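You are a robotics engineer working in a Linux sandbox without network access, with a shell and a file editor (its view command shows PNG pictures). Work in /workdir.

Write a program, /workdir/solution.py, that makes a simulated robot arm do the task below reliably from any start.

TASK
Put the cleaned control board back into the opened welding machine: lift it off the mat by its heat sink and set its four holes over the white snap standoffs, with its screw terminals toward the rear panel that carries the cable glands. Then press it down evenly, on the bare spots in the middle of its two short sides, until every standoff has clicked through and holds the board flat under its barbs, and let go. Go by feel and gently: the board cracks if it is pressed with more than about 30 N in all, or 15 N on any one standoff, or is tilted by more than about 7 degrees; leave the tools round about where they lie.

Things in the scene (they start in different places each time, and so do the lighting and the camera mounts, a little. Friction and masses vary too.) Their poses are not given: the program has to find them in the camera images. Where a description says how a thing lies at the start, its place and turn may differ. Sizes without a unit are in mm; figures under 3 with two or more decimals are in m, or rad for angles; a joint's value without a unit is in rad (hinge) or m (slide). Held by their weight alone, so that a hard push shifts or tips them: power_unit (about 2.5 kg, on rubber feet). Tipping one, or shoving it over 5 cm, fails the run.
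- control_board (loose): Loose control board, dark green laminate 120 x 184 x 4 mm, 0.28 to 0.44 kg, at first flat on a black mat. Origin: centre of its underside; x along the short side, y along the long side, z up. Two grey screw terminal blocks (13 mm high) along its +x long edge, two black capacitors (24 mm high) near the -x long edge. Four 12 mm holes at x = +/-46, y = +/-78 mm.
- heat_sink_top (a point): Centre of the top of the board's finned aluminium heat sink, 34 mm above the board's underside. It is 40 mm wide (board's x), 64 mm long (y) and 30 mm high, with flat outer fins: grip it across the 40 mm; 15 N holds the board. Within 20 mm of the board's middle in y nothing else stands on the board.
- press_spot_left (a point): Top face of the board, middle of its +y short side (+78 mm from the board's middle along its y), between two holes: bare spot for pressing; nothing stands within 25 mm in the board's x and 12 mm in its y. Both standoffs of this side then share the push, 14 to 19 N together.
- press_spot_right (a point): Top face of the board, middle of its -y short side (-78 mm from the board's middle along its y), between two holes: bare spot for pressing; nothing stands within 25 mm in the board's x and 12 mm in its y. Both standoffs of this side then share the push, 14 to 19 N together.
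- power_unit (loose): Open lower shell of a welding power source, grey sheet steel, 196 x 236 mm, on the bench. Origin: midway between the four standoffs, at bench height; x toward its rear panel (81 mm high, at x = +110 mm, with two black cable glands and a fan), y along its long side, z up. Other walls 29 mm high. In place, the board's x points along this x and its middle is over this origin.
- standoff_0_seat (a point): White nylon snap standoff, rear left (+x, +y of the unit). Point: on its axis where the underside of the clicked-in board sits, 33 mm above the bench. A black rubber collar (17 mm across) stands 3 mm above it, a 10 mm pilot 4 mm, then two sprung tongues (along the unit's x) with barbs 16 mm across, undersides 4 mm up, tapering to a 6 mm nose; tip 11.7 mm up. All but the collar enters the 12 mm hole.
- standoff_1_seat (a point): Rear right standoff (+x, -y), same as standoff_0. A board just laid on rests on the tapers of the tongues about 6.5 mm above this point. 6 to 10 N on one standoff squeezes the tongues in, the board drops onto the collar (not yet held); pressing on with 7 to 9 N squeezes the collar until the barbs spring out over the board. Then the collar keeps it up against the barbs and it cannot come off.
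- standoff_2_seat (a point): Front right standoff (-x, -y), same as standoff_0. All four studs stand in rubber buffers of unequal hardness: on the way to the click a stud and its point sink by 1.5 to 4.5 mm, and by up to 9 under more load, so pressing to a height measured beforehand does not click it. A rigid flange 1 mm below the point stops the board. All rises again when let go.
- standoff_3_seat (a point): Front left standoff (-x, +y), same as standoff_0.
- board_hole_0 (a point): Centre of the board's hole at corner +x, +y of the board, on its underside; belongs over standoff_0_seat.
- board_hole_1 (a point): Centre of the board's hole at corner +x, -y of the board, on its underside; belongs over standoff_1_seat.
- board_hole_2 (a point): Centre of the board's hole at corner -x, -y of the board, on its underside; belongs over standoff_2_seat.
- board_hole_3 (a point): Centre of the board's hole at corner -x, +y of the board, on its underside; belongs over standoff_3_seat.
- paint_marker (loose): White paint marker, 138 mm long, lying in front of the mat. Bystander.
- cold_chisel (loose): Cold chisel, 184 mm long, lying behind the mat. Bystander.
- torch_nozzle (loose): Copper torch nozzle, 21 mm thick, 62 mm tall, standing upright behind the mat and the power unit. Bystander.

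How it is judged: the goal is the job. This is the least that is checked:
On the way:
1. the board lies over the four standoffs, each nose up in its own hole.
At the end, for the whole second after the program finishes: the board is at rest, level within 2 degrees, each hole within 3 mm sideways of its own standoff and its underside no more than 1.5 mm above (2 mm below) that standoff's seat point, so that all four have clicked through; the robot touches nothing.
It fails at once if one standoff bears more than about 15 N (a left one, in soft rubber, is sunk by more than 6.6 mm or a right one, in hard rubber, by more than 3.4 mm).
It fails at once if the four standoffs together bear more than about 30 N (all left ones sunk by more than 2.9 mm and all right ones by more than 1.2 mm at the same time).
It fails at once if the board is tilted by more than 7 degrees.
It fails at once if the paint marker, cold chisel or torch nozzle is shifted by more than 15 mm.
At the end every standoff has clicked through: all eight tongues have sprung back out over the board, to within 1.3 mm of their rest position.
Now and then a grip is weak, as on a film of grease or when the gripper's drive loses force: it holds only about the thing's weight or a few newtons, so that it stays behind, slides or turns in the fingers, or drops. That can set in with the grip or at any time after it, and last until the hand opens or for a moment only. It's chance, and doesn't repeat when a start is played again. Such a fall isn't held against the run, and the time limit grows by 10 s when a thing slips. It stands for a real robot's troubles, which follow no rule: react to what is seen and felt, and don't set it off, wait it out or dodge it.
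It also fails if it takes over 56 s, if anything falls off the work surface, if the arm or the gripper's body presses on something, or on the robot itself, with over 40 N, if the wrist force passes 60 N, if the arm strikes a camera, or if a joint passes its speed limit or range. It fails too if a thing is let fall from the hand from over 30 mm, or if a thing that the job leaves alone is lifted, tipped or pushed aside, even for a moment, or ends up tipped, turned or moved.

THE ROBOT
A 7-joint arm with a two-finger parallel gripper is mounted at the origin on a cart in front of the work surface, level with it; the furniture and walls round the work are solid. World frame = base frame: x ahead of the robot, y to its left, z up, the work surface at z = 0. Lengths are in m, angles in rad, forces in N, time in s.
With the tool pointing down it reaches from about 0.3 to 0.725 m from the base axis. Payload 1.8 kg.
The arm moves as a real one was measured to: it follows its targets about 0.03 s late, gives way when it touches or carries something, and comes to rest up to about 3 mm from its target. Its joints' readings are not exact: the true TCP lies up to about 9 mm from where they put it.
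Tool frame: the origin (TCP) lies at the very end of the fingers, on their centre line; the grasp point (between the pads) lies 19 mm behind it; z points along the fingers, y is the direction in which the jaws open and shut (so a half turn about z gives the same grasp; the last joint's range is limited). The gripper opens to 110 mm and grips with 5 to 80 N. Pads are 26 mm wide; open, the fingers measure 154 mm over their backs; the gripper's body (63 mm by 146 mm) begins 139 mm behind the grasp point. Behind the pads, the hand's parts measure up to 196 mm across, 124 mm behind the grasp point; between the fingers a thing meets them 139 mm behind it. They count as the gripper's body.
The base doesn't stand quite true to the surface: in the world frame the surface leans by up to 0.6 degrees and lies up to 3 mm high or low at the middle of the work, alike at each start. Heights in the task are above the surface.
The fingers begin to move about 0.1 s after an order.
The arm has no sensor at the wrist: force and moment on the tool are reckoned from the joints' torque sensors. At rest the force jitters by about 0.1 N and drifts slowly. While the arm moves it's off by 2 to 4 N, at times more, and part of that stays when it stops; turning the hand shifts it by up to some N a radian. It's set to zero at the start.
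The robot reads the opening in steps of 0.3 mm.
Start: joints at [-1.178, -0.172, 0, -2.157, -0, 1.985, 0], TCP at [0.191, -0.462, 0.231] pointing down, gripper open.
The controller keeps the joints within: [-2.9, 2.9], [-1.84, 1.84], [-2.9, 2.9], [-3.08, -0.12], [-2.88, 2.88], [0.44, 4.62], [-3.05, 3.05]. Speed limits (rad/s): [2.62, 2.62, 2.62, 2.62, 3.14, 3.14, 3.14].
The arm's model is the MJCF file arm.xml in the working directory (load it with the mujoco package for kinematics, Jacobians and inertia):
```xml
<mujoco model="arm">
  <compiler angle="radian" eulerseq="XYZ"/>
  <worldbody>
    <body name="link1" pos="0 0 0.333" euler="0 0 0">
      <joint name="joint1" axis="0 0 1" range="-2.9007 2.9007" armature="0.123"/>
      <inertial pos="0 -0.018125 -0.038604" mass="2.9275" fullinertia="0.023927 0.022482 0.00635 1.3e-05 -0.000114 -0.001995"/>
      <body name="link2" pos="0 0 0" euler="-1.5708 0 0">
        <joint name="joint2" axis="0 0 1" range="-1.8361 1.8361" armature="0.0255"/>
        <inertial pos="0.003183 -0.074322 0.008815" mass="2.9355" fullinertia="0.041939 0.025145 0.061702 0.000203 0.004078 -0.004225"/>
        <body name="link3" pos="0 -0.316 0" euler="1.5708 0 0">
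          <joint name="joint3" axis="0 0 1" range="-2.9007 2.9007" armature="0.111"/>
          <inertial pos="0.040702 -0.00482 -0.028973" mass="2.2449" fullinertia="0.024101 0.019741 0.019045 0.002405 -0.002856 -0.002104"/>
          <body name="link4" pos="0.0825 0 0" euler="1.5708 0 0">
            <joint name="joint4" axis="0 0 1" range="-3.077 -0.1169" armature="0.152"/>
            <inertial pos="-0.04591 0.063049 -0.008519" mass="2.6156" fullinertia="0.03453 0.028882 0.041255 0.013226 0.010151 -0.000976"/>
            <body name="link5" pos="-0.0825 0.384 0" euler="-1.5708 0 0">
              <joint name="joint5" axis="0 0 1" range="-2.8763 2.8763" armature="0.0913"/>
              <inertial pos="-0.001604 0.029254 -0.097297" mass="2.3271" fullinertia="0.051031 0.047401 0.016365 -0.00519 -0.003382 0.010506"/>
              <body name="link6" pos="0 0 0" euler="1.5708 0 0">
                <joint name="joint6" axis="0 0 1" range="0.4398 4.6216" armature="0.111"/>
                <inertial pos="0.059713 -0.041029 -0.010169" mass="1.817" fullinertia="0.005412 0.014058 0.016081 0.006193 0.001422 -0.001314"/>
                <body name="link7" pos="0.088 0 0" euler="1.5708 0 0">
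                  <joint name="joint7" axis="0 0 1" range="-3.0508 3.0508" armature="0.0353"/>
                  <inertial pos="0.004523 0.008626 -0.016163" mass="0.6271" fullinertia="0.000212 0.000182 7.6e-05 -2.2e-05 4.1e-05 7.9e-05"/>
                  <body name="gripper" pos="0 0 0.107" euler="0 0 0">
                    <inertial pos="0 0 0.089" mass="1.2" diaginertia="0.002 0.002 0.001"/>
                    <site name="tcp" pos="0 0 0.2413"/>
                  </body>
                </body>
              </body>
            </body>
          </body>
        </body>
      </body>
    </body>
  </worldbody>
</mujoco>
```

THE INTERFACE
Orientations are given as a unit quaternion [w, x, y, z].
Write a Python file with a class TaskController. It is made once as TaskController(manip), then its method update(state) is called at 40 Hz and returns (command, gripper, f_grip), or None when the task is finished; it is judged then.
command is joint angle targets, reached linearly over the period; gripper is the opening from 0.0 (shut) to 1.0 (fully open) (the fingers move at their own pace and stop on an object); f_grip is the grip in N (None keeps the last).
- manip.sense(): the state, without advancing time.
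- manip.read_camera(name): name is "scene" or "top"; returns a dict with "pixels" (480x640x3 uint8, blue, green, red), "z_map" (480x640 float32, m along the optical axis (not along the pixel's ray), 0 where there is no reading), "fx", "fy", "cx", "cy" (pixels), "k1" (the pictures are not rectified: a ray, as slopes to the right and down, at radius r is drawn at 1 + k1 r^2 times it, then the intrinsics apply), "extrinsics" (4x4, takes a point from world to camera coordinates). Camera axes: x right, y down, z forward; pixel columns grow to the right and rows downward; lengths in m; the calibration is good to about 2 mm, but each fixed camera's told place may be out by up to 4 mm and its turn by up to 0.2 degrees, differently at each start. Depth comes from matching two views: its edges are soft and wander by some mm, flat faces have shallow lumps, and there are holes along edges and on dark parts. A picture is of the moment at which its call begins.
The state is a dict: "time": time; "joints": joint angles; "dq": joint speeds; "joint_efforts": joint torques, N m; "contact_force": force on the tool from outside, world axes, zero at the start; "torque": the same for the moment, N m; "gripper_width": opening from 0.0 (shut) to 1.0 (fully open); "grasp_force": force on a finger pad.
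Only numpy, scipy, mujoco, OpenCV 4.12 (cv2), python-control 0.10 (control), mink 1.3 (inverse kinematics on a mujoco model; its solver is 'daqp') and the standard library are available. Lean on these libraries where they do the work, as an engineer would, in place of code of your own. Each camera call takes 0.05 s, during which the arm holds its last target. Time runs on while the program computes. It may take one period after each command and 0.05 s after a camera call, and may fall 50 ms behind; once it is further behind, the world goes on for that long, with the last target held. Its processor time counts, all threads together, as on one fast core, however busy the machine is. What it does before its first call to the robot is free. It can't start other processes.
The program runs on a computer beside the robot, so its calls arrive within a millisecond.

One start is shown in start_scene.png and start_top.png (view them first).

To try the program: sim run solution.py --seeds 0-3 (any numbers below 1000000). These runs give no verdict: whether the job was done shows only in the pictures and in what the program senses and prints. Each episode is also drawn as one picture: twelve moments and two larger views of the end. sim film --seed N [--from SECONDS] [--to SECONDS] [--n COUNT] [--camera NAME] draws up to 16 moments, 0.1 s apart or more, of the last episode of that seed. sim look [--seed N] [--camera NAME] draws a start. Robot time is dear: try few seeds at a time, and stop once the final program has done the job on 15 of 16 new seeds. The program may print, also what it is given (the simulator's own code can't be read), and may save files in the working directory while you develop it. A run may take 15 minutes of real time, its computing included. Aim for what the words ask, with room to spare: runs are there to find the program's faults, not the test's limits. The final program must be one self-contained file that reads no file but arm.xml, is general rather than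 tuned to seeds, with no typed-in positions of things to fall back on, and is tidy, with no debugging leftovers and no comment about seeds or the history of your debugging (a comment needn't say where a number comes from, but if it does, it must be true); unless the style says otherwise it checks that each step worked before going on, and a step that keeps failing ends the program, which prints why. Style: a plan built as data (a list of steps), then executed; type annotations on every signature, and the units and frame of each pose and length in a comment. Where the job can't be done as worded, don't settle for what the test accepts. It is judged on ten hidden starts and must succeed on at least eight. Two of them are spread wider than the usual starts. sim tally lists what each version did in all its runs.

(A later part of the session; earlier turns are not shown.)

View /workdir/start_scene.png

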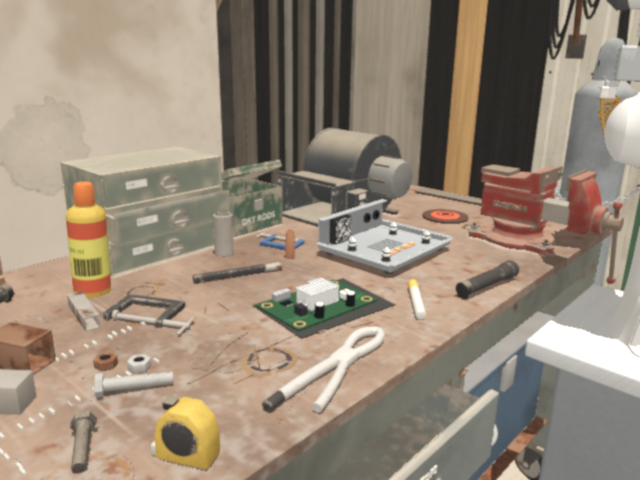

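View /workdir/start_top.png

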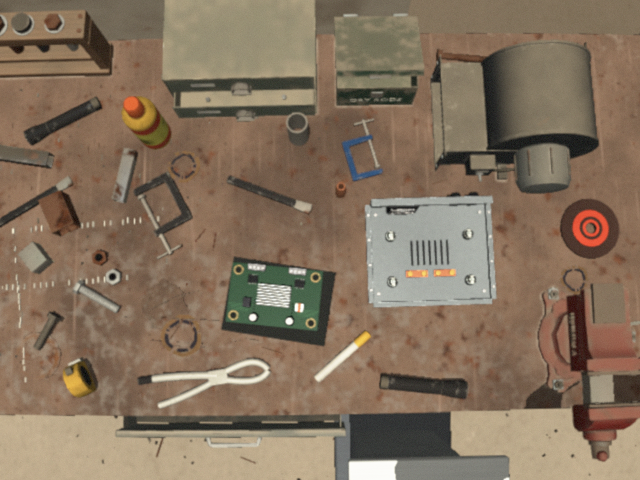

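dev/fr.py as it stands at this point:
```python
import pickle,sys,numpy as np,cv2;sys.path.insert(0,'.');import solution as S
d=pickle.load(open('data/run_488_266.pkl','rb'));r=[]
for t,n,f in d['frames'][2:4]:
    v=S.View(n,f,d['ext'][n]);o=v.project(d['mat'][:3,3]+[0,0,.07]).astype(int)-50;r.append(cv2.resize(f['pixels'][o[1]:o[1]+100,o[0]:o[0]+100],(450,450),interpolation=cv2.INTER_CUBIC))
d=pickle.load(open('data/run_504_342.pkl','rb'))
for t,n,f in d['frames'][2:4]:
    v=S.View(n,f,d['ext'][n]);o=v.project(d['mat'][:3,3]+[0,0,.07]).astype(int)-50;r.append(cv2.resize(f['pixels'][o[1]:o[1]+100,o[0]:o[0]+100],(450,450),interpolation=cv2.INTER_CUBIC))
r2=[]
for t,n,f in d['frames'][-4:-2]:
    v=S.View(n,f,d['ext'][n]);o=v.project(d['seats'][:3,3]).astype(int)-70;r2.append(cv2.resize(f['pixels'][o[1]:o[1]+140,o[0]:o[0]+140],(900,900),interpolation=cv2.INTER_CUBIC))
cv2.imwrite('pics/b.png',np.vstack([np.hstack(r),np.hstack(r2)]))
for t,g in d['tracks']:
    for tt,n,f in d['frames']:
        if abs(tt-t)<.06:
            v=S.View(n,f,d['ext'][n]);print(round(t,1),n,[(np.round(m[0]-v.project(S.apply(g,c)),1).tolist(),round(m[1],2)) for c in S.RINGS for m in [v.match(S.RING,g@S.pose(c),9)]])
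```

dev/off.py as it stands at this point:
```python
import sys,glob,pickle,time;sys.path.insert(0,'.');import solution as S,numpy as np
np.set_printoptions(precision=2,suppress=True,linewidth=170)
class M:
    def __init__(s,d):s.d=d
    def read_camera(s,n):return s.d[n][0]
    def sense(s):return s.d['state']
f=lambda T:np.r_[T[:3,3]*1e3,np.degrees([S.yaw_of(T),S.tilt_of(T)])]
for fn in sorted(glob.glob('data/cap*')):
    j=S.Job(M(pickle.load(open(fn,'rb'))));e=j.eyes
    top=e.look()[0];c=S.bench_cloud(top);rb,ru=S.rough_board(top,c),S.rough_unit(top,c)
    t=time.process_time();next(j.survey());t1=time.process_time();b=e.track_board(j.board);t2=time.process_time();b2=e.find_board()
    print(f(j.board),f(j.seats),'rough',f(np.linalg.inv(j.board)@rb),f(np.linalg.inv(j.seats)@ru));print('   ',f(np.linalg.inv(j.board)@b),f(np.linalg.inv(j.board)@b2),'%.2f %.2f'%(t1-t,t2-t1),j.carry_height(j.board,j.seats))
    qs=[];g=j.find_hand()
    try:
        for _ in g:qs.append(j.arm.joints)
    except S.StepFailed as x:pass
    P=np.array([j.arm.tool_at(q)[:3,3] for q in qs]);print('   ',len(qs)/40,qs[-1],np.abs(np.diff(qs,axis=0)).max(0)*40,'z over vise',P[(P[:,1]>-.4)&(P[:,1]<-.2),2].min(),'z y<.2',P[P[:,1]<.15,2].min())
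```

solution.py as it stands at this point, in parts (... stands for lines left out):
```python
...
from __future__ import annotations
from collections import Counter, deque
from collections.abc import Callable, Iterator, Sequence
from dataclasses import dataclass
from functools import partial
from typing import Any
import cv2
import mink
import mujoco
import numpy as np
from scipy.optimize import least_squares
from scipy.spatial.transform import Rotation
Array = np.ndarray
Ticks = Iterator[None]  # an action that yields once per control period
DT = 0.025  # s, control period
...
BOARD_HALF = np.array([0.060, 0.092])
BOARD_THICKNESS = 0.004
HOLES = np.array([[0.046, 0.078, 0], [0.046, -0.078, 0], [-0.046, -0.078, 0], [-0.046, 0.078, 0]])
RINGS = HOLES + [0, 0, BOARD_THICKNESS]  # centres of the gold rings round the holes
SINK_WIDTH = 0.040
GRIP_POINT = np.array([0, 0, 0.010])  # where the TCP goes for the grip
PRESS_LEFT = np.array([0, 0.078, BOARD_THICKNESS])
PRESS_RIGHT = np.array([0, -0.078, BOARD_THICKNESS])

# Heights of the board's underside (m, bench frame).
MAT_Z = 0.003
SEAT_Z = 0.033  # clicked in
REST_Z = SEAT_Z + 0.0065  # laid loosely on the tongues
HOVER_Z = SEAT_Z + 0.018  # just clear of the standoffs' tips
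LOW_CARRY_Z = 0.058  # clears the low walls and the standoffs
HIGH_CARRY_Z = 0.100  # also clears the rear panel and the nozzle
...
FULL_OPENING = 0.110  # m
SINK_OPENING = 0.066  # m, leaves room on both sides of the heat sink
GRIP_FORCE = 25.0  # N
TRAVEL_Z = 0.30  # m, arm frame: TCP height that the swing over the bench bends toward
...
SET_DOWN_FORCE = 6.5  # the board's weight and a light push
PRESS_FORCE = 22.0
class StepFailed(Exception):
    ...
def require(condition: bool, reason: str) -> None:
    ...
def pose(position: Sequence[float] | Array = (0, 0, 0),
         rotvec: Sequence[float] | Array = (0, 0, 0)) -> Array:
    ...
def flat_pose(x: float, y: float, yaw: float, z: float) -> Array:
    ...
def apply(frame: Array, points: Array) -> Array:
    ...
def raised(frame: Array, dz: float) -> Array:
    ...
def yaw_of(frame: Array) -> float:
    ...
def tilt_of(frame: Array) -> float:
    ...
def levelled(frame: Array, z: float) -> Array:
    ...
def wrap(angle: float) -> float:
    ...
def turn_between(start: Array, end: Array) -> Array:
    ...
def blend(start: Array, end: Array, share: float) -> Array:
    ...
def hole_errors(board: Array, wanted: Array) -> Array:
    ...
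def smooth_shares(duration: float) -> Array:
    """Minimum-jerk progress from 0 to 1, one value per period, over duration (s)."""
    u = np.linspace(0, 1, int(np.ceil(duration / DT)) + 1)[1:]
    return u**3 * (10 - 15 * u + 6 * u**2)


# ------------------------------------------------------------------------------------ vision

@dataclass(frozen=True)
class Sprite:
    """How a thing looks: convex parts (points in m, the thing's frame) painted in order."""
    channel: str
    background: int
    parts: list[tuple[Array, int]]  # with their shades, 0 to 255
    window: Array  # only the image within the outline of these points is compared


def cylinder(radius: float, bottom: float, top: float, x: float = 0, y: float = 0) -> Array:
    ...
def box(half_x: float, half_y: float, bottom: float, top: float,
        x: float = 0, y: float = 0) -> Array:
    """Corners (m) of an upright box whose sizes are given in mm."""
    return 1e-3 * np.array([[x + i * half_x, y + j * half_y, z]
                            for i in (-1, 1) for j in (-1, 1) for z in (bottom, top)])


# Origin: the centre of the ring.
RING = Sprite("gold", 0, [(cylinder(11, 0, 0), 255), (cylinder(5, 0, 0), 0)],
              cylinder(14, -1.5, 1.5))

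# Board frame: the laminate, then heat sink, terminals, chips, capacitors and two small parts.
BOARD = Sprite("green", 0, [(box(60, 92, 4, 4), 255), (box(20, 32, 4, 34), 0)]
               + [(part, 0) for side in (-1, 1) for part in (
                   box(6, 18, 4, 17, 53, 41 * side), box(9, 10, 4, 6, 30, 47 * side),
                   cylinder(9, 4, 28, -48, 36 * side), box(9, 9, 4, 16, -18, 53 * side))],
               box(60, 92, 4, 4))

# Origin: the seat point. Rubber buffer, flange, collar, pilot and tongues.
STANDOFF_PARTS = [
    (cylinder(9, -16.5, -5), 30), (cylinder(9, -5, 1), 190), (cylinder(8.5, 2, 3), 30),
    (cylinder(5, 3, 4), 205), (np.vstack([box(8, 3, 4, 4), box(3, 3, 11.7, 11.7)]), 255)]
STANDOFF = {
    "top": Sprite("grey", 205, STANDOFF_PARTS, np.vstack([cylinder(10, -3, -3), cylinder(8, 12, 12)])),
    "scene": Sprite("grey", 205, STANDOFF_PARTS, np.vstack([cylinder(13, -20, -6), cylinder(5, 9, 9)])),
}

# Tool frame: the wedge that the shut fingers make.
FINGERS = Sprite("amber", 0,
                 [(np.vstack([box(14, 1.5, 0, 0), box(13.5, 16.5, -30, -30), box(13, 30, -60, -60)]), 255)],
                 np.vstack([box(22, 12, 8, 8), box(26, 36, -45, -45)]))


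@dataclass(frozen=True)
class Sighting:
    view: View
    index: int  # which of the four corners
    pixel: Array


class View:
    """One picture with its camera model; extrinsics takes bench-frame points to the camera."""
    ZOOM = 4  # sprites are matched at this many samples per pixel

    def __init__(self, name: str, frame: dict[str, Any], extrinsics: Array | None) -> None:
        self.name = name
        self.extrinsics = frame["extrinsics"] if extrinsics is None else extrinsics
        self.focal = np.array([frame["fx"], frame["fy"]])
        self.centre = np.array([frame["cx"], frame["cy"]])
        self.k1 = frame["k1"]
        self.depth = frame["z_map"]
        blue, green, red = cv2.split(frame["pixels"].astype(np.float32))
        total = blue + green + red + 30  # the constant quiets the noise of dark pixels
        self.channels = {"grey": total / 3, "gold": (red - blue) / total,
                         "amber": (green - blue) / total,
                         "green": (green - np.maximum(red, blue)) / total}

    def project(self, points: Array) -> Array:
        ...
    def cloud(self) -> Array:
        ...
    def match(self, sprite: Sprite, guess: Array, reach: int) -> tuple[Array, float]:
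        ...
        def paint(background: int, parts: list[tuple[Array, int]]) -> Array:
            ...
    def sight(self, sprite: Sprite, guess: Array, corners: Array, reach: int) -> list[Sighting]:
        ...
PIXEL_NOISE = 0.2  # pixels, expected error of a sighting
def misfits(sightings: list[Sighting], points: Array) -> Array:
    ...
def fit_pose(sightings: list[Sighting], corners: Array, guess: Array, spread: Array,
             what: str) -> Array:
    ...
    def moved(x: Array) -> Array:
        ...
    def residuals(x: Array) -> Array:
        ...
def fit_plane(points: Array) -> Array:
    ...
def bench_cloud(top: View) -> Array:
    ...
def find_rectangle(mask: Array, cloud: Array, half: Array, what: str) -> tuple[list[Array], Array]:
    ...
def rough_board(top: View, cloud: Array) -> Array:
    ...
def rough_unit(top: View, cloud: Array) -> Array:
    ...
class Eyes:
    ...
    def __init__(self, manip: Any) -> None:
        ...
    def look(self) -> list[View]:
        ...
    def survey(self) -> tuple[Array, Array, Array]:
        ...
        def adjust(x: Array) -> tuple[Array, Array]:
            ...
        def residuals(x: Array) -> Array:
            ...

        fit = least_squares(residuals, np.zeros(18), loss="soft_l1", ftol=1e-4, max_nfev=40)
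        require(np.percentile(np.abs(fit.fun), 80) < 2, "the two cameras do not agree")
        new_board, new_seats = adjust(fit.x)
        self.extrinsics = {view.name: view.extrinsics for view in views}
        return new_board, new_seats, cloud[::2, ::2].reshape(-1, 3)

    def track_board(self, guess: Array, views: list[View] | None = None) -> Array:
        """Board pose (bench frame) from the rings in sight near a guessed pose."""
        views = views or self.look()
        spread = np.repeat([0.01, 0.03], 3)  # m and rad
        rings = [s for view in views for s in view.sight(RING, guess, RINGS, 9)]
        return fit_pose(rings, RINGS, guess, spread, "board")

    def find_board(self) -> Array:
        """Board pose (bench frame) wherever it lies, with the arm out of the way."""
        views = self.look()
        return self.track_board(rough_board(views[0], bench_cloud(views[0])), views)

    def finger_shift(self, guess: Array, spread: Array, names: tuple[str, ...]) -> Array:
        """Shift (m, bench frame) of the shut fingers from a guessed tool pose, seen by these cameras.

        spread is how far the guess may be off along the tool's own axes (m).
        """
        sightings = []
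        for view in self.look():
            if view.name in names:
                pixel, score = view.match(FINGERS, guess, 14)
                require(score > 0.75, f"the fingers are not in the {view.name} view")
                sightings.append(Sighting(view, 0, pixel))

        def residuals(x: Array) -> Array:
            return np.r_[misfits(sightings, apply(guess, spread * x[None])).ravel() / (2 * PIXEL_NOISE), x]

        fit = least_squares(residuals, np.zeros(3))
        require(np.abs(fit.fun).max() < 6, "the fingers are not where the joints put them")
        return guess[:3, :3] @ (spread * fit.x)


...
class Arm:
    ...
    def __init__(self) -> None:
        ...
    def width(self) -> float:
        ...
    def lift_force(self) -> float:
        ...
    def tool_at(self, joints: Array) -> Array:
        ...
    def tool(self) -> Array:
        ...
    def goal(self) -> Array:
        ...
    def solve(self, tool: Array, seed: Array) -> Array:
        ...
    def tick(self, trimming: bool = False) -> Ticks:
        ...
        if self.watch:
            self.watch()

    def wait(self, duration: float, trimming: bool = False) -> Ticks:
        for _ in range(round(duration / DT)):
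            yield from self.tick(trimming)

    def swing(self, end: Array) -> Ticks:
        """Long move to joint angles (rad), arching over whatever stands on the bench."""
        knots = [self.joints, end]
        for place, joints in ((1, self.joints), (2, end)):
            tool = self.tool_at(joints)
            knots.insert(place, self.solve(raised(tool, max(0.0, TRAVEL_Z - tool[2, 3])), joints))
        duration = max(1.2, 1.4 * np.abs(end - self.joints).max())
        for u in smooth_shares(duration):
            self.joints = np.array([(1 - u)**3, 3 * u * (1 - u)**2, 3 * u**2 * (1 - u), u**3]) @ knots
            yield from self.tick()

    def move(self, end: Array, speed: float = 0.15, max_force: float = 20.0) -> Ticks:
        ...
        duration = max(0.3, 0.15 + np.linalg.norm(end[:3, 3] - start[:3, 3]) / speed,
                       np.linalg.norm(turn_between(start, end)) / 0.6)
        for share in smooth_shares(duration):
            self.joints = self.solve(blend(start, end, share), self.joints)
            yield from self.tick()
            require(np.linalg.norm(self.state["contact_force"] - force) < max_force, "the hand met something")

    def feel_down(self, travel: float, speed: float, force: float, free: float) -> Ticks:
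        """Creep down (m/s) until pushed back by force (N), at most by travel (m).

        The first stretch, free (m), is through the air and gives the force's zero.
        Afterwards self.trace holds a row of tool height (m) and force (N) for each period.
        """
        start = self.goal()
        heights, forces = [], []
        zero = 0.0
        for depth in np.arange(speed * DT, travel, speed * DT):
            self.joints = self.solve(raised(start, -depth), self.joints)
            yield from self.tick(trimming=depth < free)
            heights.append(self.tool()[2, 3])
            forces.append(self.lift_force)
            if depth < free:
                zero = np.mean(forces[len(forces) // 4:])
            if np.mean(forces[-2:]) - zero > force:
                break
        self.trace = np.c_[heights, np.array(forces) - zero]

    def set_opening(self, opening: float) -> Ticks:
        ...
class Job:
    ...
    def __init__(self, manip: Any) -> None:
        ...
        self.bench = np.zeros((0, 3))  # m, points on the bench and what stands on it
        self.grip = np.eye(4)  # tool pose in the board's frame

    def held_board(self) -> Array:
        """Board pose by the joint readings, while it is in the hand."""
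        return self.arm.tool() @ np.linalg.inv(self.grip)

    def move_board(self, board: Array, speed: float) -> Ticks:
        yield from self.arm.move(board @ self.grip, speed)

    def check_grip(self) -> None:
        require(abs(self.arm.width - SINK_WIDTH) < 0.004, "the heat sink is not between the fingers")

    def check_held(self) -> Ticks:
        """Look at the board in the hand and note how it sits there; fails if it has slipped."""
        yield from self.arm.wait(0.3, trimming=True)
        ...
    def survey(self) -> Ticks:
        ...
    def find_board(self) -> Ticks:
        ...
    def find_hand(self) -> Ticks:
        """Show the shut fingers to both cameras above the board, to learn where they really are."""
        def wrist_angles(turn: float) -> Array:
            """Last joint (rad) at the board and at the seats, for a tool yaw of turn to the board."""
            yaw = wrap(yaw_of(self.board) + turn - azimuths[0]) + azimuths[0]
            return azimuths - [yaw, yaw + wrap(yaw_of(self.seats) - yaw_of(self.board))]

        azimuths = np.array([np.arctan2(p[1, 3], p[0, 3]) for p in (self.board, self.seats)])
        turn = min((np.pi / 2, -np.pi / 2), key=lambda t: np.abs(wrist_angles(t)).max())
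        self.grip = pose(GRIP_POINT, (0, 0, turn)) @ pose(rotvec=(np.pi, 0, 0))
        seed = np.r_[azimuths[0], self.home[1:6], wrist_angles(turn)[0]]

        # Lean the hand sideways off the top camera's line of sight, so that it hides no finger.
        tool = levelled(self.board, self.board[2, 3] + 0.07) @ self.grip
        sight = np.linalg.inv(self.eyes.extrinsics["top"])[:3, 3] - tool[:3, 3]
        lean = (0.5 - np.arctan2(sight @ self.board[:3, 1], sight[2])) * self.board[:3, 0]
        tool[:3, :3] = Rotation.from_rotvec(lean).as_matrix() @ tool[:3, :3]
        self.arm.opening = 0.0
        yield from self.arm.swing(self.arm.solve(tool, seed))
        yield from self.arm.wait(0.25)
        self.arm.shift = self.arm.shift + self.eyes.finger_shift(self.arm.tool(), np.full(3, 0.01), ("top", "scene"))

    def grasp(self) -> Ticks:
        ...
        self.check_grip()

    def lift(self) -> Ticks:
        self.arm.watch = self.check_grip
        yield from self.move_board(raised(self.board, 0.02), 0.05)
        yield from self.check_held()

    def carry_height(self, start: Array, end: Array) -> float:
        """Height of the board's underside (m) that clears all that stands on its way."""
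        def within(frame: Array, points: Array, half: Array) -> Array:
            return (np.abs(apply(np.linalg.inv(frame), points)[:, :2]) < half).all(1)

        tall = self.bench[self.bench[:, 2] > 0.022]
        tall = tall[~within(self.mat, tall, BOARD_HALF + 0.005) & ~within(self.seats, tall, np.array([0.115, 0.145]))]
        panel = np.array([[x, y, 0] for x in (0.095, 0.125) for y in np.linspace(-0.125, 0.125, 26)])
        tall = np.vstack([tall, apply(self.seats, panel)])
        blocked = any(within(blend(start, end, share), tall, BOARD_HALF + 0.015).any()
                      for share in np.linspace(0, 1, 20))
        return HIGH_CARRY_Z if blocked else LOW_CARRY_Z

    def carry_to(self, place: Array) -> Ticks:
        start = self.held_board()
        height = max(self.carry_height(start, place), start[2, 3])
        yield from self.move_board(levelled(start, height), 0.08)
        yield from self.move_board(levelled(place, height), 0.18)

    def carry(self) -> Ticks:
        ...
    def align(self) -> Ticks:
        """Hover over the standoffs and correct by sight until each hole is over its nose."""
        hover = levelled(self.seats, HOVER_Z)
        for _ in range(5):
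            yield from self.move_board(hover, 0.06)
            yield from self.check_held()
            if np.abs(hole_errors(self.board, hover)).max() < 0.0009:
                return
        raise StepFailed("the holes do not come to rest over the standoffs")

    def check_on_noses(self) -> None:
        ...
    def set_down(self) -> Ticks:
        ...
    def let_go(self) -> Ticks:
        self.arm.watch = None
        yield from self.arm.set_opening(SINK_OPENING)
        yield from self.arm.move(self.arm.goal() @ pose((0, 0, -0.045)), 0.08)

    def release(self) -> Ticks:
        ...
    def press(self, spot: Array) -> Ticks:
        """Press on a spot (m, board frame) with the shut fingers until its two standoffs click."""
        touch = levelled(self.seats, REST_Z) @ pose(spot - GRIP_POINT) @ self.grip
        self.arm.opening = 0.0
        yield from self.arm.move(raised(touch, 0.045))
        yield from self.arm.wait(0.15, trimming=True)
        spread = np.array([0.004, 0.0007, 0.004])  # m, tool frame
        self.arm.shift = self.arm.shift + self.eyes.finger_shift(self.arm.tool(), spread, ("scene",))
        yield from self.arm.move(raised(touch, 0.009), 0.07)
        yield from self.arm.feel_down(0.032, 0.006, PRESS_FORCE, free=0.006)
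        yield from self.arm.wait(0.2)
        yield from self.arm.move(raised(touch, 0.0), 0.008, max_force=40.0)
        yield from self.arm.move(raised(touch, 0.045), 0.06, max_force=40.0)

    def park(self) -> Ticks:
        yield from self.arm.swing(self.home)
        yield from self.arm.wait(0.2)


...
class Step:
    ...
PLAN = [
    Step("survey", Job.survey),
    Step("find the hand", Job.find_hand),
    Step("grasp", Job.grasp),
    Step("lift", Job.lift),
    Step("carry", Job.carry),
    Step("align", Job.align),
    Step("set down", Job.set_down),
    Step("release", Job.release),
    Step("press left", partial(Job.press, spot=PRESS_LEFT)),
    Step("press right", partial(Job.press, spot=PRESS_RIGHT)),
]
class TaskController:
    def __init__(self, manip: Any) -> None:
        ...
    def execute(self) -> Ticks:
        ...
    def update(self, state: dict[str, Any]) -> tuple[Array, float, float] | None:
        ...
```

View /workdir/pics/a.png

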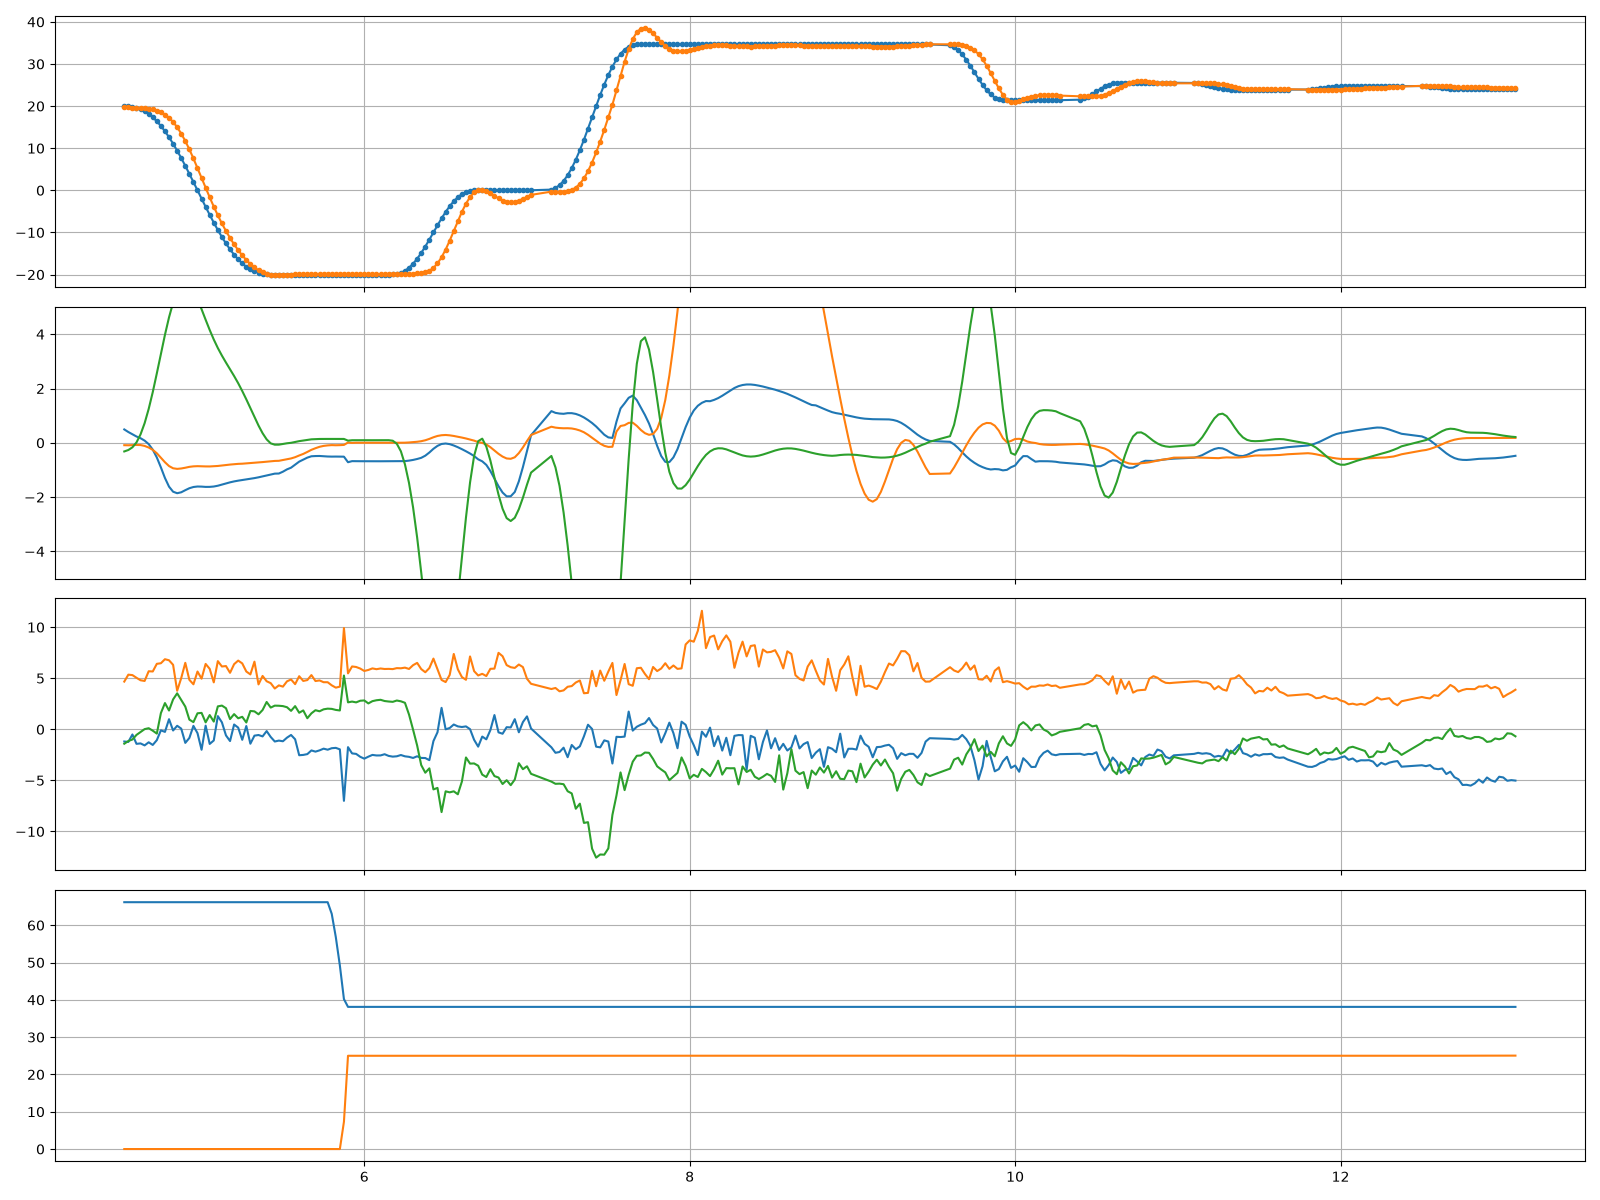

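```bash
cd /workdir; cat > dev/fr2.py <<'E'
import pickle,sys,numpy as np,cv2,dataclasses as dc;sys.path.insert(0,'.');import solution as S
d=pickle.load(open('data/run_504_342.pkl','rb'))
def V(n,f):
    v=S.View(n,f,d['ext'][n]);b,g,r=cv2.split(f['pixels'].astype('f4'));v.channels['yellow']=(np.minimum(r,g)-b)/(r+g+b+30);v.channels['rg']=(r-b+.0)/(g+10);return v
CAP=S.Sprite('grey',70,[(S.cylinder(9,-24,0),30),(S.cylinder(8,0,0),255)],S.cylinder(10,-10,1.5))
rows=[]
for ch,win in (('gold',S.cylinder(14,-1.5,1.5)),('yellow',S.cylinder(14,-1.5,1.5)),('yellow',S.cylinder(13,-3,0))):
  R=dc.replace(S.RING,channel=ch,window=win);print(ch)
  for t,g in d['tracks']:
    for tt,n,f in d['frames'][:-2]:
        if abs(tt-t)<.06 and n=='scene':
            v=V(n,f);print(round(t,1),n,[(np.round(m[0]-v.project(S.apply(g,c)),2).tolist(),round(m[1],2)) for c in S.RINGS[[0,3,2]] for m in [v.match(R,g@S.pose(c),4)]],[(np.round(m[0]-v.project(S.apply(g,c)),2).tolist(),round(m[1],2)) for c in np.array([[-.048,.036,.028],[-.048,-.036,.028]]) for m in [v.match(CAP,g@S.pose(c),4)]] if ch=='gold' else '')
            if ch=='gold':
                o=v.project(g[:3,3]).astype(int)-[50,25];a=[np.clip(x[o[1]:o[1]+55,o[0]:o[0]+100],0,255).astype('u1') for x in (f['pixels'],cv2.merge([v.channels['yellow']*1500+30]*3),cv2.merge([v.channels['green']*1500+100]*3))]
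                rows.append(cv2.resize(np.hstack(a),None,fx=6,fy=6,interpolation=cv2.INTER_CUBIC))
cv2.imwrite('pics/b.png',np.vstack(rows[:4]))
for k in (1,-1):
    v=V('scene',d['frames'][k][2]);print([np.round(v.match(S.STANDOFF['scene'],d['seats']@S.pose(h),4)[0],2) for h in S.HOLES[[0,3]]])
E
python dev/fr2.py
```

View /workdir/pics/b.png

```text
gold
7.0 scene [([-0.88, -0.7], 0.82), ([-0.87, -0.68], 0.97), ([-1.15, -0.48], 0.87)] [([-4.0, -0.91], 0.73), ([-2.48, -1.69], 0.76)]
9.5 scene [([0.26, -2.17], 0.88), ([0.35, -3.19], 0.91), ([0.51, 1.04], 0.5)] [([0.18, -1.9], 0.67), ([0.31, 1.84], 0.86)]
10.3 scene [([0.04, 2.2], 0.91), ([-0.14, 1.89], 0.91), ([1.76, -2.04], 0.51)] [([4.0, 1.7], 0.84), ([-0.5, 4.0], 0.86)]
11.0 scene [([-0.44, -0.96], 0.91), ([0.07, -0.75], 0.96), ([1.88, -2.34], 0.54)] [([4.0, -0.04], 0.84), ([-0.68, 2.67], 0.88)]
11.7 scene [([-0.36, 0.47], 0.88), ([0.09, 0.3], 0.91), ([2.1, -2.32], 0.5)] [([4.0, 0.58], 0.83), ([-0.46, 3.3], 0.89)]
12.4 scene [([-0.0, -0.32], 0.94), ([-0.11, -0.28], 0.91), ([2.29, -2.39], 0.52)] [([4.0, 0.45], 0.82), ([-0.28, 3.13], 0.88)]
13.1 scene [([0.16, 0.24], 0.89), ([-0.24, 0.23], 0.91), ([2.04, -2.34], 0.51)] [([4.0, 0.63], 0.83), ([-0.61, 3.29], 0.88)]
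yellow
7.0 scene [([-0.98, -0.67], 0.8), ([-0.87, -0.66], 0.94), ([-1.09, -0.43], 0.82)] 
9.5 scene [([0.21, -2.16], 0.86), ([0.35, -3.18], 0.91), ([0.47, 4.0], 0.6)] 
10.3 scene [([0.02, 2.17], 0.88), ([-0.14, 1.91], 0.89), ([1.84, -1.2], 0.48)] 
11.0 scene [([-0.49, -0.94], 0.88), ([0.05, -0.76], 0.95), ([-0.61, 4.0], 0.64)] 
11.7 scene [([-0.43, 0.46], 0.86), ([0.06, 0.3], 0.9), ([2.48, -1.77], 0.54)] 
12.4 scene [([-0.04, -0.34], 0.92), ([-0.11, -0.29], 0.9), ([-0.28, 4.0], 0.47)] 
13.1 scene [([0.16, 0.26], 0.84), ([-0.22, 0.23], 0.89), ([2.27, -1.46], 0.52)] 
yellow
7.0 scene [([-0.83, -0.42], 0.85), ([-0.88, -0.64], 0.94), ([-1.21, -0.37], 0.83)] 
9.5 scene [([0.23, -2.14], 0.86), ([0.36, -3.2], 0.89), ([0.4, 4.0], 0.61)] 
10.3 scene [([0.06, 2.27], 0.88), ([-0.21, 1.82], 0.82), ([1.92, -1.09], 0.62)] 
11.0 scene [([-0.47, -0.91], 0.87), ([0.04, -0.79], 0.93), ([-0.63, 4.0], 0.68)] 
11.7 scene [([-0.43, 0.48], 0.85), ([0.01, 0.24], 0.85), ([2.44, -1.74], 0.62)] 
12.4 scene [([-0.03, -0.27], 0.92), ([-0.15, -0.35], 0.86), ([2.21, -1.35], 0.58)] 
13.1 scene [([0.17, 0.31], 0.83), ([-0.25, 0.2], 0.84), ([2.37, -1.39], 0.65)] 
[array([330.36, 245.44]), array([370.58, 254.09])]
[array([330.8 , 245.66]), array([370.44, 254.35])]
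```

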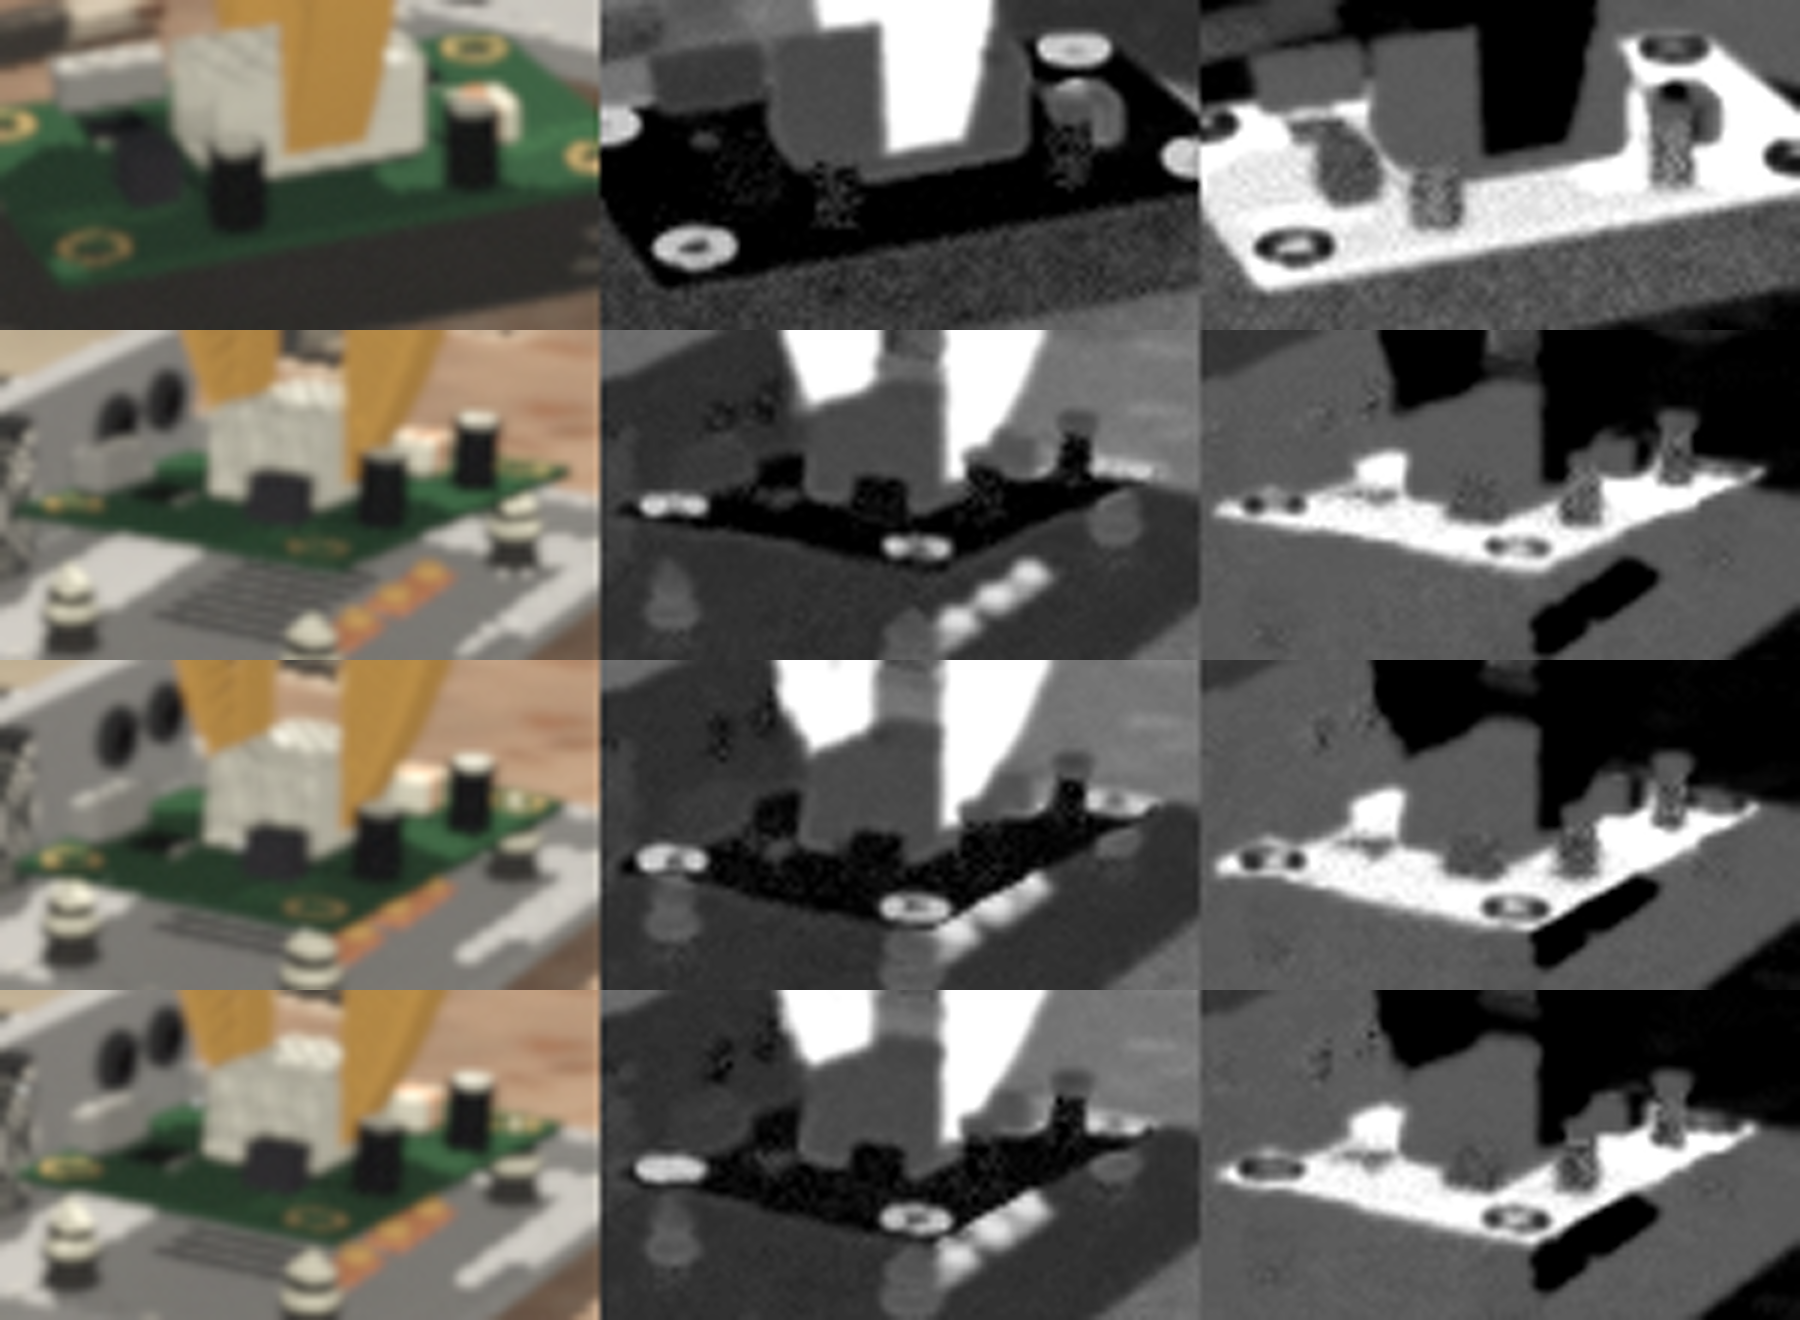

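```bash
cd /workdir; cat > dev/ed.py <<'E'
def edit(pairs,fn='solution.py'):
    s=open(fn).read()
    for a,b in pairs:
        if isinstance(a,tuple):
            assert s.count(a[0])==1,a[0];i=s.index(a[0]);j=s.index(a[1],i);s=s[:i]+b+s[j:]
        else:
            assert s.count(a)==1,(s.count(a),a);s=s.replace(a,b)
    open(fn,'w').write(s)
E
cat > dev/e1.py <<'E'
from ed import edit
edit([
("    window: Array  # only the image within the outline of these points is compared\n",
 "    window: Array  # only the image within the outline of these points is compared\n    zoom: int = 4  # samples per pixel\n"),
("    ZOOM = 4  # sprites are matched at this many samples per pixel\n",""),
("BOARD = Sprite(\"green\", 0, [(box(60, 92, 4, 4), 255),","BOARD = Sprite(\"green\", 0, [(box(60, 92, 0, 4), 255),"),
("for side in (-1, 1) for part in (\n","for side in (-1, 1) for part in (\n                   cylinder(11, 4, 4, 46, 78 * side), cylinder(11, 4, 4, -46, 78 * side),\n"),
("then heat sink, terminals,","then heat sink, rings, terminals,"),
("               box(60, 92, 4, 4))","               box(66, 98, -10, 10), zoom=2)"),
('"green": (green - np.maximum(red, blue)) / total}','"green": np.clip((green - np.maximum(red, blue)) / total, 0, 0.08)}'),
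(("    def track_board(","    def finger_shift"),'''    def track_board(self, guess: Array) -> Array:
        """Pose (bench frame) of the board near a guessed pose, from which it may have pitched or sunk."""
        top, scene = self.look()

        # The far rings are often hidden, so the pitch comes from the outline in the scene view.
        pitches = np.radians(np.arange(-15, 16, 1.5))
        scores = [scene.match(BOARD, guess @ pose(rotvec=(pitch, 0, 0)), 12)[1] for pitch in pitches]
        pitched = guess @ pose(rotvec=(pitches[np.argmax(scores)], 0, 0))
        pixel, score = scene.match(BOARD, pitched, 12)
        require(score > 0.6, "the board is not where it should be")

        def residuals(shift: Array) -> Array:
            return np.r_[scene.project(apply(pitched, np.r_[0, shift])) - pixel, 10 * shift[0]]

        pitched = pitched @ pose(np.r_[0, least_squares(residuals, np.zeros(2)).x])
        rings = top.sight(RING, pitched, RINGS, 6) + scene.sight(RING, pitched, RINGS, 4)
        return fit_pose(rings, RINGS, pitched, np.array([0.005, 0.005, 0.005, 0.008, 0.008, 0.004]), "board")

    def find_board(self) -> Array:
        """Board pose (bench frame) wherever it lies, with the arm out of the way."""
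        top, scene = self.look()
        board = rough_board(top, bench_cloud(top))
        spread = np.repeat([0.01, 0.05], 3)  # m and rad
        rings = top.sight(RING, board, RINGS, 8)
        board = fit_pose(rings, RINGS, board, spread, "board")
        return fit_pose(rings + scene.sight(RING, board, RINGS, 6), RINGS, board, spread, "board")

'''),
(("    def swing(","    def feel_down"),'''    def swing(self, end: Array, arch: float) -> Ticks:
        """Joint move to these angles (rad), its middle bending up toward a TCP height of arch (m)."""
        knots = [self.joints, end]
        for place, joints in ((1, self.joints), (2, end)):
            tool = self.tool_at(joints)
            knots.insert(place, self.solve(raised(tool, max(0.0, arch - tool[2, 3])), joints))
        duration = max(1.2, 1.3 * np.abs(end - self.joints).max())
        for u in smooth_shares(duration):
            self.joints = np.array([(1 - u)**3, 3 * u * (1 - u)**2, 3 * u**2 * (1 - u), u**3]) @ knots
            yield from self.tick()

    def move(self, end: Array, acceleration: float = 0.4, max_force: float = 14.0) -> Ticks:
        """Straight move at this peak acceleration (m/s^2); fails if the force changes by max_force (N)."""
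        start = self.goal()
        force = self.state["contact_force"]
        duration = max(0.3, np.sqrt(5.8 * np.linalg.norm(end[:3, 3] - start[:3, 3]) / acceleration),
                       np.linalg.norm(turn_between(start, end)) / 0.6)
        for share in smooth_shares(duration):
            self.joints = self.solve(blend(start, end, share), self.joints)
            yield from self.tick()
            require(np.linalg.norm(self.state["contact_force"] - force) < max_force, "the hand met something")

'''),
(("    def move_board(","    def check_grip"),'''    def move_board(self, board: Array, acceleration: float = 0.3) -> Ticks:
        yield from self.arm.move(board @ self.grip, acceleration)

'''),
(("        turn = min((np.pi / 2","    def carry_height"),'''        turn = -np.pi / 2  # this way round, the tab on the wrist hides no ring from the top camera
        if np.abs(wrist_angles(turn)).max() > 2.85:
            turn = min((turn, -turn), key=lambda t: np.abs(wrist_angles(t)).max())
        self.grip = pose(GRIP_POINT, (0, 0, turn)) @ pose(rotvec=(np.pi, 0, 0))
        seed = np.r_[azimuths[0], self.home[1:6], wrist_angles(turn)[0]]

        # With the jaws along x, lean the hand to the left of the top camera's line of sight.
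        tip = self.board[:3, 3] + [0, 0, 0.08]
        sight = np.linalg.inv(self.eyes.extrinsics["top"])[:3, 3] - tip
        lean = -0.45 - np.arctan2(sight[1], sight[2])
        yaw = -np.pi / 2 if seed[6] > azimuths[0] else np.pi / 2
        shown = pose(tip, (lean, 0, 0)) @ pose(rotvec=(0, 0, yaw)) @ pose(rotvec=(np.pi, 0, 0))
        self.arm.opening = 0.0
        yield from self.arm.swing(self.arm.solve(shown, np.r_[seed[:6], azimuths[0] - yaw]), TRAVEL_Z)
        yield from self.arm.wait(0.25)
        self.arm.shift += self.eyes.finger_shift(self.arm.tool(), np.full(3, 0.01), ("top", "scene"))
        yield from self.arm.swing(self.arm.solve(self.board @ pose((0, 0, 0.045)) @ self.grip, seed), 0.0)

    def grasp(self) -> Ticks:
        self.arm.opening = SINK_OPENING
        yield from self.arm.wait(0.35, trimming=True)
        yield from self.move_board(self.board, 0.2)
        yield from self.arm.wait(0.2, trimming=True)
        yield from self.arm.set_opening(0.0)
        self.check_grip()

    def way_out(self) -> Array:
        """Shortest shift (m, bench frame) that brings a board on the bench out from under the unit's rim."""
        if self.board[2, 3] > 0.015:
            return np.zeros(3)
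        corners = apply(np.linalg.inv(self.seats) @ self.board, box(60, 92, 0, 0))
        rim = apply(self.seats, UNIT_OUTLINE)
        ways = [(UNIT_OUTLINE @ axis).max() - (corners @ axis).min() for axis in SIDES]
        ways += [(apply(np.linalg.inv(self.board), rim) @ axis).max() + np.abs(axis[:2]) @ BOARD_HALF
                 for axis in SIDES]
        directions = np.vstack([SIDES @ self.seats[:3, :3].T, SIDES @ self.board[:3, :3].T])
        return max(0.0, min(ways) + RIM_CLEARANCE) * directions[np.argmin(ways)]

    def lift(self) -> Ticks:
        self.arm.watch = self.check_grip
        shift = self.way_out()
        if shift.any():
            yield from self.move_board(raised(self.board, 0.004))
            yield from self.move_board(raised(pose(shift) @ self.board, 0.004))
        yield from self.move_board(raised(pose(shift) @ self.board, 0.02))
        yield from self.check_held()

'''),
("# Heights of the board","""# Power unit (m, its own frame): the outline of its shell with the rims, and its four sides' normals.
UNIT_OUTLINE = np.array([[x, y, 0] for x in (-0.097, 0.124) for y in (-0.129, 0.129)])
SIDES = np.array([[1, 0, 0], [0, 1, 0], [-1, 0, 0], [0, -1, 0]])
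RIM_CLEARANCE = 0.007  # m, kept between the rims and the rising board

# Heights of the board"""),
("levelled(start, height), 0.08)","levelled(start, height))"),
("levelled(place, height), 0.18)","levelled(place, height), 0.5)"),
("move_board(hover, 0.06)","move_board(hover, 0.2)"),
("< 0.0009:","< 0.0012:"),
("pose((0, 0, -0.045)), 0.08)","pose((0, 0, -0.045)))"),
("raised(touch, 0.009), 0.07)","raised(touch, 0.009), 0.3)"),
("raised(touch, 0.0), 0.008, max","raised(touch, 0.0), 0.02, max"),
("raised(touch, 0.045), 0.06, max","raised(touch, 0.045), max"),
("self.arm.swing(self.home)","self.arm.swing(self.home, TRAVEL_Z)"),
])
s=open('solution.py').read().replace('self.ZOOM','sprite.zoom');open('solution.py','w').write(s)
E
python dev/e1.py; sed -i 's/j.carry_height(j.board,j.seats))/j.carry_height(j.board,j.seats),j.way_out()*1e3)/' dev/off.py; python dev/off.py
cat > dev/re.py <<'E'
import pickle,sys,numpy as np,cv2,time;sys.path.insert(0,'.');import solution as S
from scipy.spatial.transform import Rotation
cv2.setNumThreads(1)
np.set_printoptions(precision=2,suppress=True,linewidth=170)
_f=lambda T:np.r_[T[:3,3]*1e3,np.degrees(Rotation.from_matrix(T[:3,:3]).as_rotvec())]
d=pickle.load(open(sys.argv[1],'rb'));ms=S.misfits
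def mis(s,p):
    global last;r=ms(s,p);last=[(k.view.name[0]+str(k.index),e.round(1).tolist()) for k,e in zip(s,r)];return r
S.misfits=mis
for t,g in d['tracks']:
    fr={}
    for tt,n,f in d['frames']:
        if abs(tt-t)<.06:fr.setdefault(n,f)
    class M:read_camera=staticmethod(fr.get)
    e=S.Eyes(M);e.extrinsics=d['ext'];t0=time.process_time()
    try:b=e.track_board(g);print('%.1f'%t,_f(np.linalg.inv(d['seats'])@b),last,'%.2f'%(time.process_time()-t0))
    except S.StepFailed as x:print(t,x)
E
mv dev/re.py dev/replay.py; python dev/replay.py data/run_504_342.pkl
```

```text
[535.62 319.32   3.   -37.08   0.  ] [515.13  56.82  33.     2.04   0.  ] rough [ 1.53 -1.48  0.06 -0.14  1.86] [ 0.35 -4.4   0.    0.1   0.  ]
    [-0.   -0.    0.03 -0.01  0.02] [-0.01 -0.    0.03 -0.01  0.02] 0.22 0.20 0.1 [-0.  0.  0.]
    3.35 [ 0.68  0.56 -0.   -1.55 -0.29  1.87  2.37] [1.69 0.64 0.   0.74 0.26 0.37 2.09] z over vise 0.2768118878454388 z y<.2 0.22104038415177962
[488.21 266.93   3.     6.03   0.  ] [514.93 -44.21  33.     3.36   0.  ] rough [ 4.72  0.74 -0.14  0.    1.02] [ 4.36 -1.99  0.    0.1   0.  ]
    [-0.01  0.01  0.09 -0.01  0.08] [-0.02  0.01  0.12 -0.01  0.11] 0.20 0.21 0.058 [-0.  0.  0.]
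    3.4 [ 0.68  0.39 -0.   -1.83 -0.34  1.93  2.41] [1.66 0.46 0.   0.44 0.29 0.32 2.09] z over vise 0.2679925019436762 z y<.2 0.20219979751384556
[505.01 342.31   3.   -24.34   0.  ] [539.42 112.94  33.    10.25   0.  ] rough [-2.55  1.07  0.7  -0.02  0.57] [-1.45  1.82  0.    0.04  0.  ]
    [-0.02 -0.01  0.19 -0.02  0.25] [-0.01 -0.02  0.2  -0.04  0.32] 0.22 0.22 0.058 [-2.49 13.75  0.  ]
    3.4 [ 0.73  0.51 -0.   -1.62 -0.26  1.89  2.41] [1.71 0.59 0.   0.66 0.23 0.35 2.1 ] z over vise 0.27462617659718314 z y<.2 0.2257599372121255
[441.09 315.09   3.   -18.7    0.  ] [518.17 -36.31  33.    -9.23   0.  ] rough [ 2.29  0.46  1.54 -0.12  0.36] [ 3.64 -4.63  0.   -0.44  0.  ]
    [ 0.   -0.01  0.14 -0.02  0.28] [ 0.   -0.01  0.14 -0.03  0.34] 0.19 0.20 0.058 [0. 0. 0.]
    3.475 [ 0.77  0.34 -0.   -1.89 -0.28  1.96  2.48] [1.7  0.41 0.   0.39 0.23 0.33 2.11] z over vise 0.26701836763395365 z y<.2 0.21918131099881527
[532.54 249.11   3.   -33.54   0.  ] [512.68 -58.8   33.    -4.85   0.  ] rough [-1.31 -1.67 -1.28 -0.52  2.52] [-4.03 -3.76  0.   -0.35  0.  ]
    [ 0.   -0.01  0.03 -0.    0.17] [ 0.02 -0.01  0.02 -0.01  0.21] 0.20 0.18 0.058 [0. 0. 0.]
    3.325 [ 0.61  0.46 -0.   -1.73 -0.35  1.92  2.35] [1.65 0.54 0.   0.55 0.31 0.33 2.08] z over vise 0.2691848489515967 z y<.2 0.1942692587480092
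[491.52 288.06   3.   -15.88   0.  ] [524.03 -50.11  33.    -9.5    0.  ] rough [-1.01 -0.14 -0.12  0.03  1.96] [-1.67 -4.09  0.    0.35  0.  ]
    [ 0.   -0.01 -0.    0.    0.04] [ 0.01  0.   -0.01  0.01  0.06] 0.21 0.22 0.058 [0. 0. 0.]
    3.4 [ 0.69  0.41 -0.   -1.79 -0.31  1.93  2.41] [1.68 0.48 0.   0.49 0.27 0.32 2.1 ] z over vise 0.27020565312413203 z y<.2 0.21248487047876863
7.0 [  9.56 231.54 -10.71   0.12  -0.09 -34.56] [('t1', [-0.2, -0.4]), ('s0', [-0.0, 0.0]), ('s1', [0.3, 0.0]), ('s2', [0.1, -0.0]), ('s3', [-0.1, -0.0])] 0.20
9.5 [-1.92  1.38 23.28  5.8   1.02 -0.08] [('t0', [-0.1, -0.3]), ('s0', [0.1, -0.1]), ('s3', [0.2, 0.1])] 0.16
10.3 [-0.59 -0.2  10.61  3.01  0.29 -0.11] [('t0', [-0.1, -0.1]), ('s0', [0.0, -0.1]), ('s3', [0.1, 0.1])] 0.16
11.0 [-0.6   0.14 13.58  4.36 -0.08  0.01] [('t0', [-0.1, -0.1]), ('s0', [0.4, 0.1]), ('s3', [-0.1, -0.0])] 0.16
11.7 [-0.2  -0.19 13.21  2.97  0.1   0.09] [('t0', [-0.1, -0.1]), ('s0', [0.4, -0.0]), ('s3', [-0.1, 0.0])] 0.17
12.4 [ 0.17  0.16 12.4   4.46  0.08 -0.03] [('t0', [-0.1, -0.1]), ('s0', [0.1, 0.0]), ('s3', [0.1, 0.0])] 0.18
13.1 [-0.61  0.59 11.6   4.48  0.05 -0.17] [('t0', [-0.0, -0.1]), ('s0', [-0.1, 0.0]), ('s3', [0.2, 0.0])] 0.17
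```

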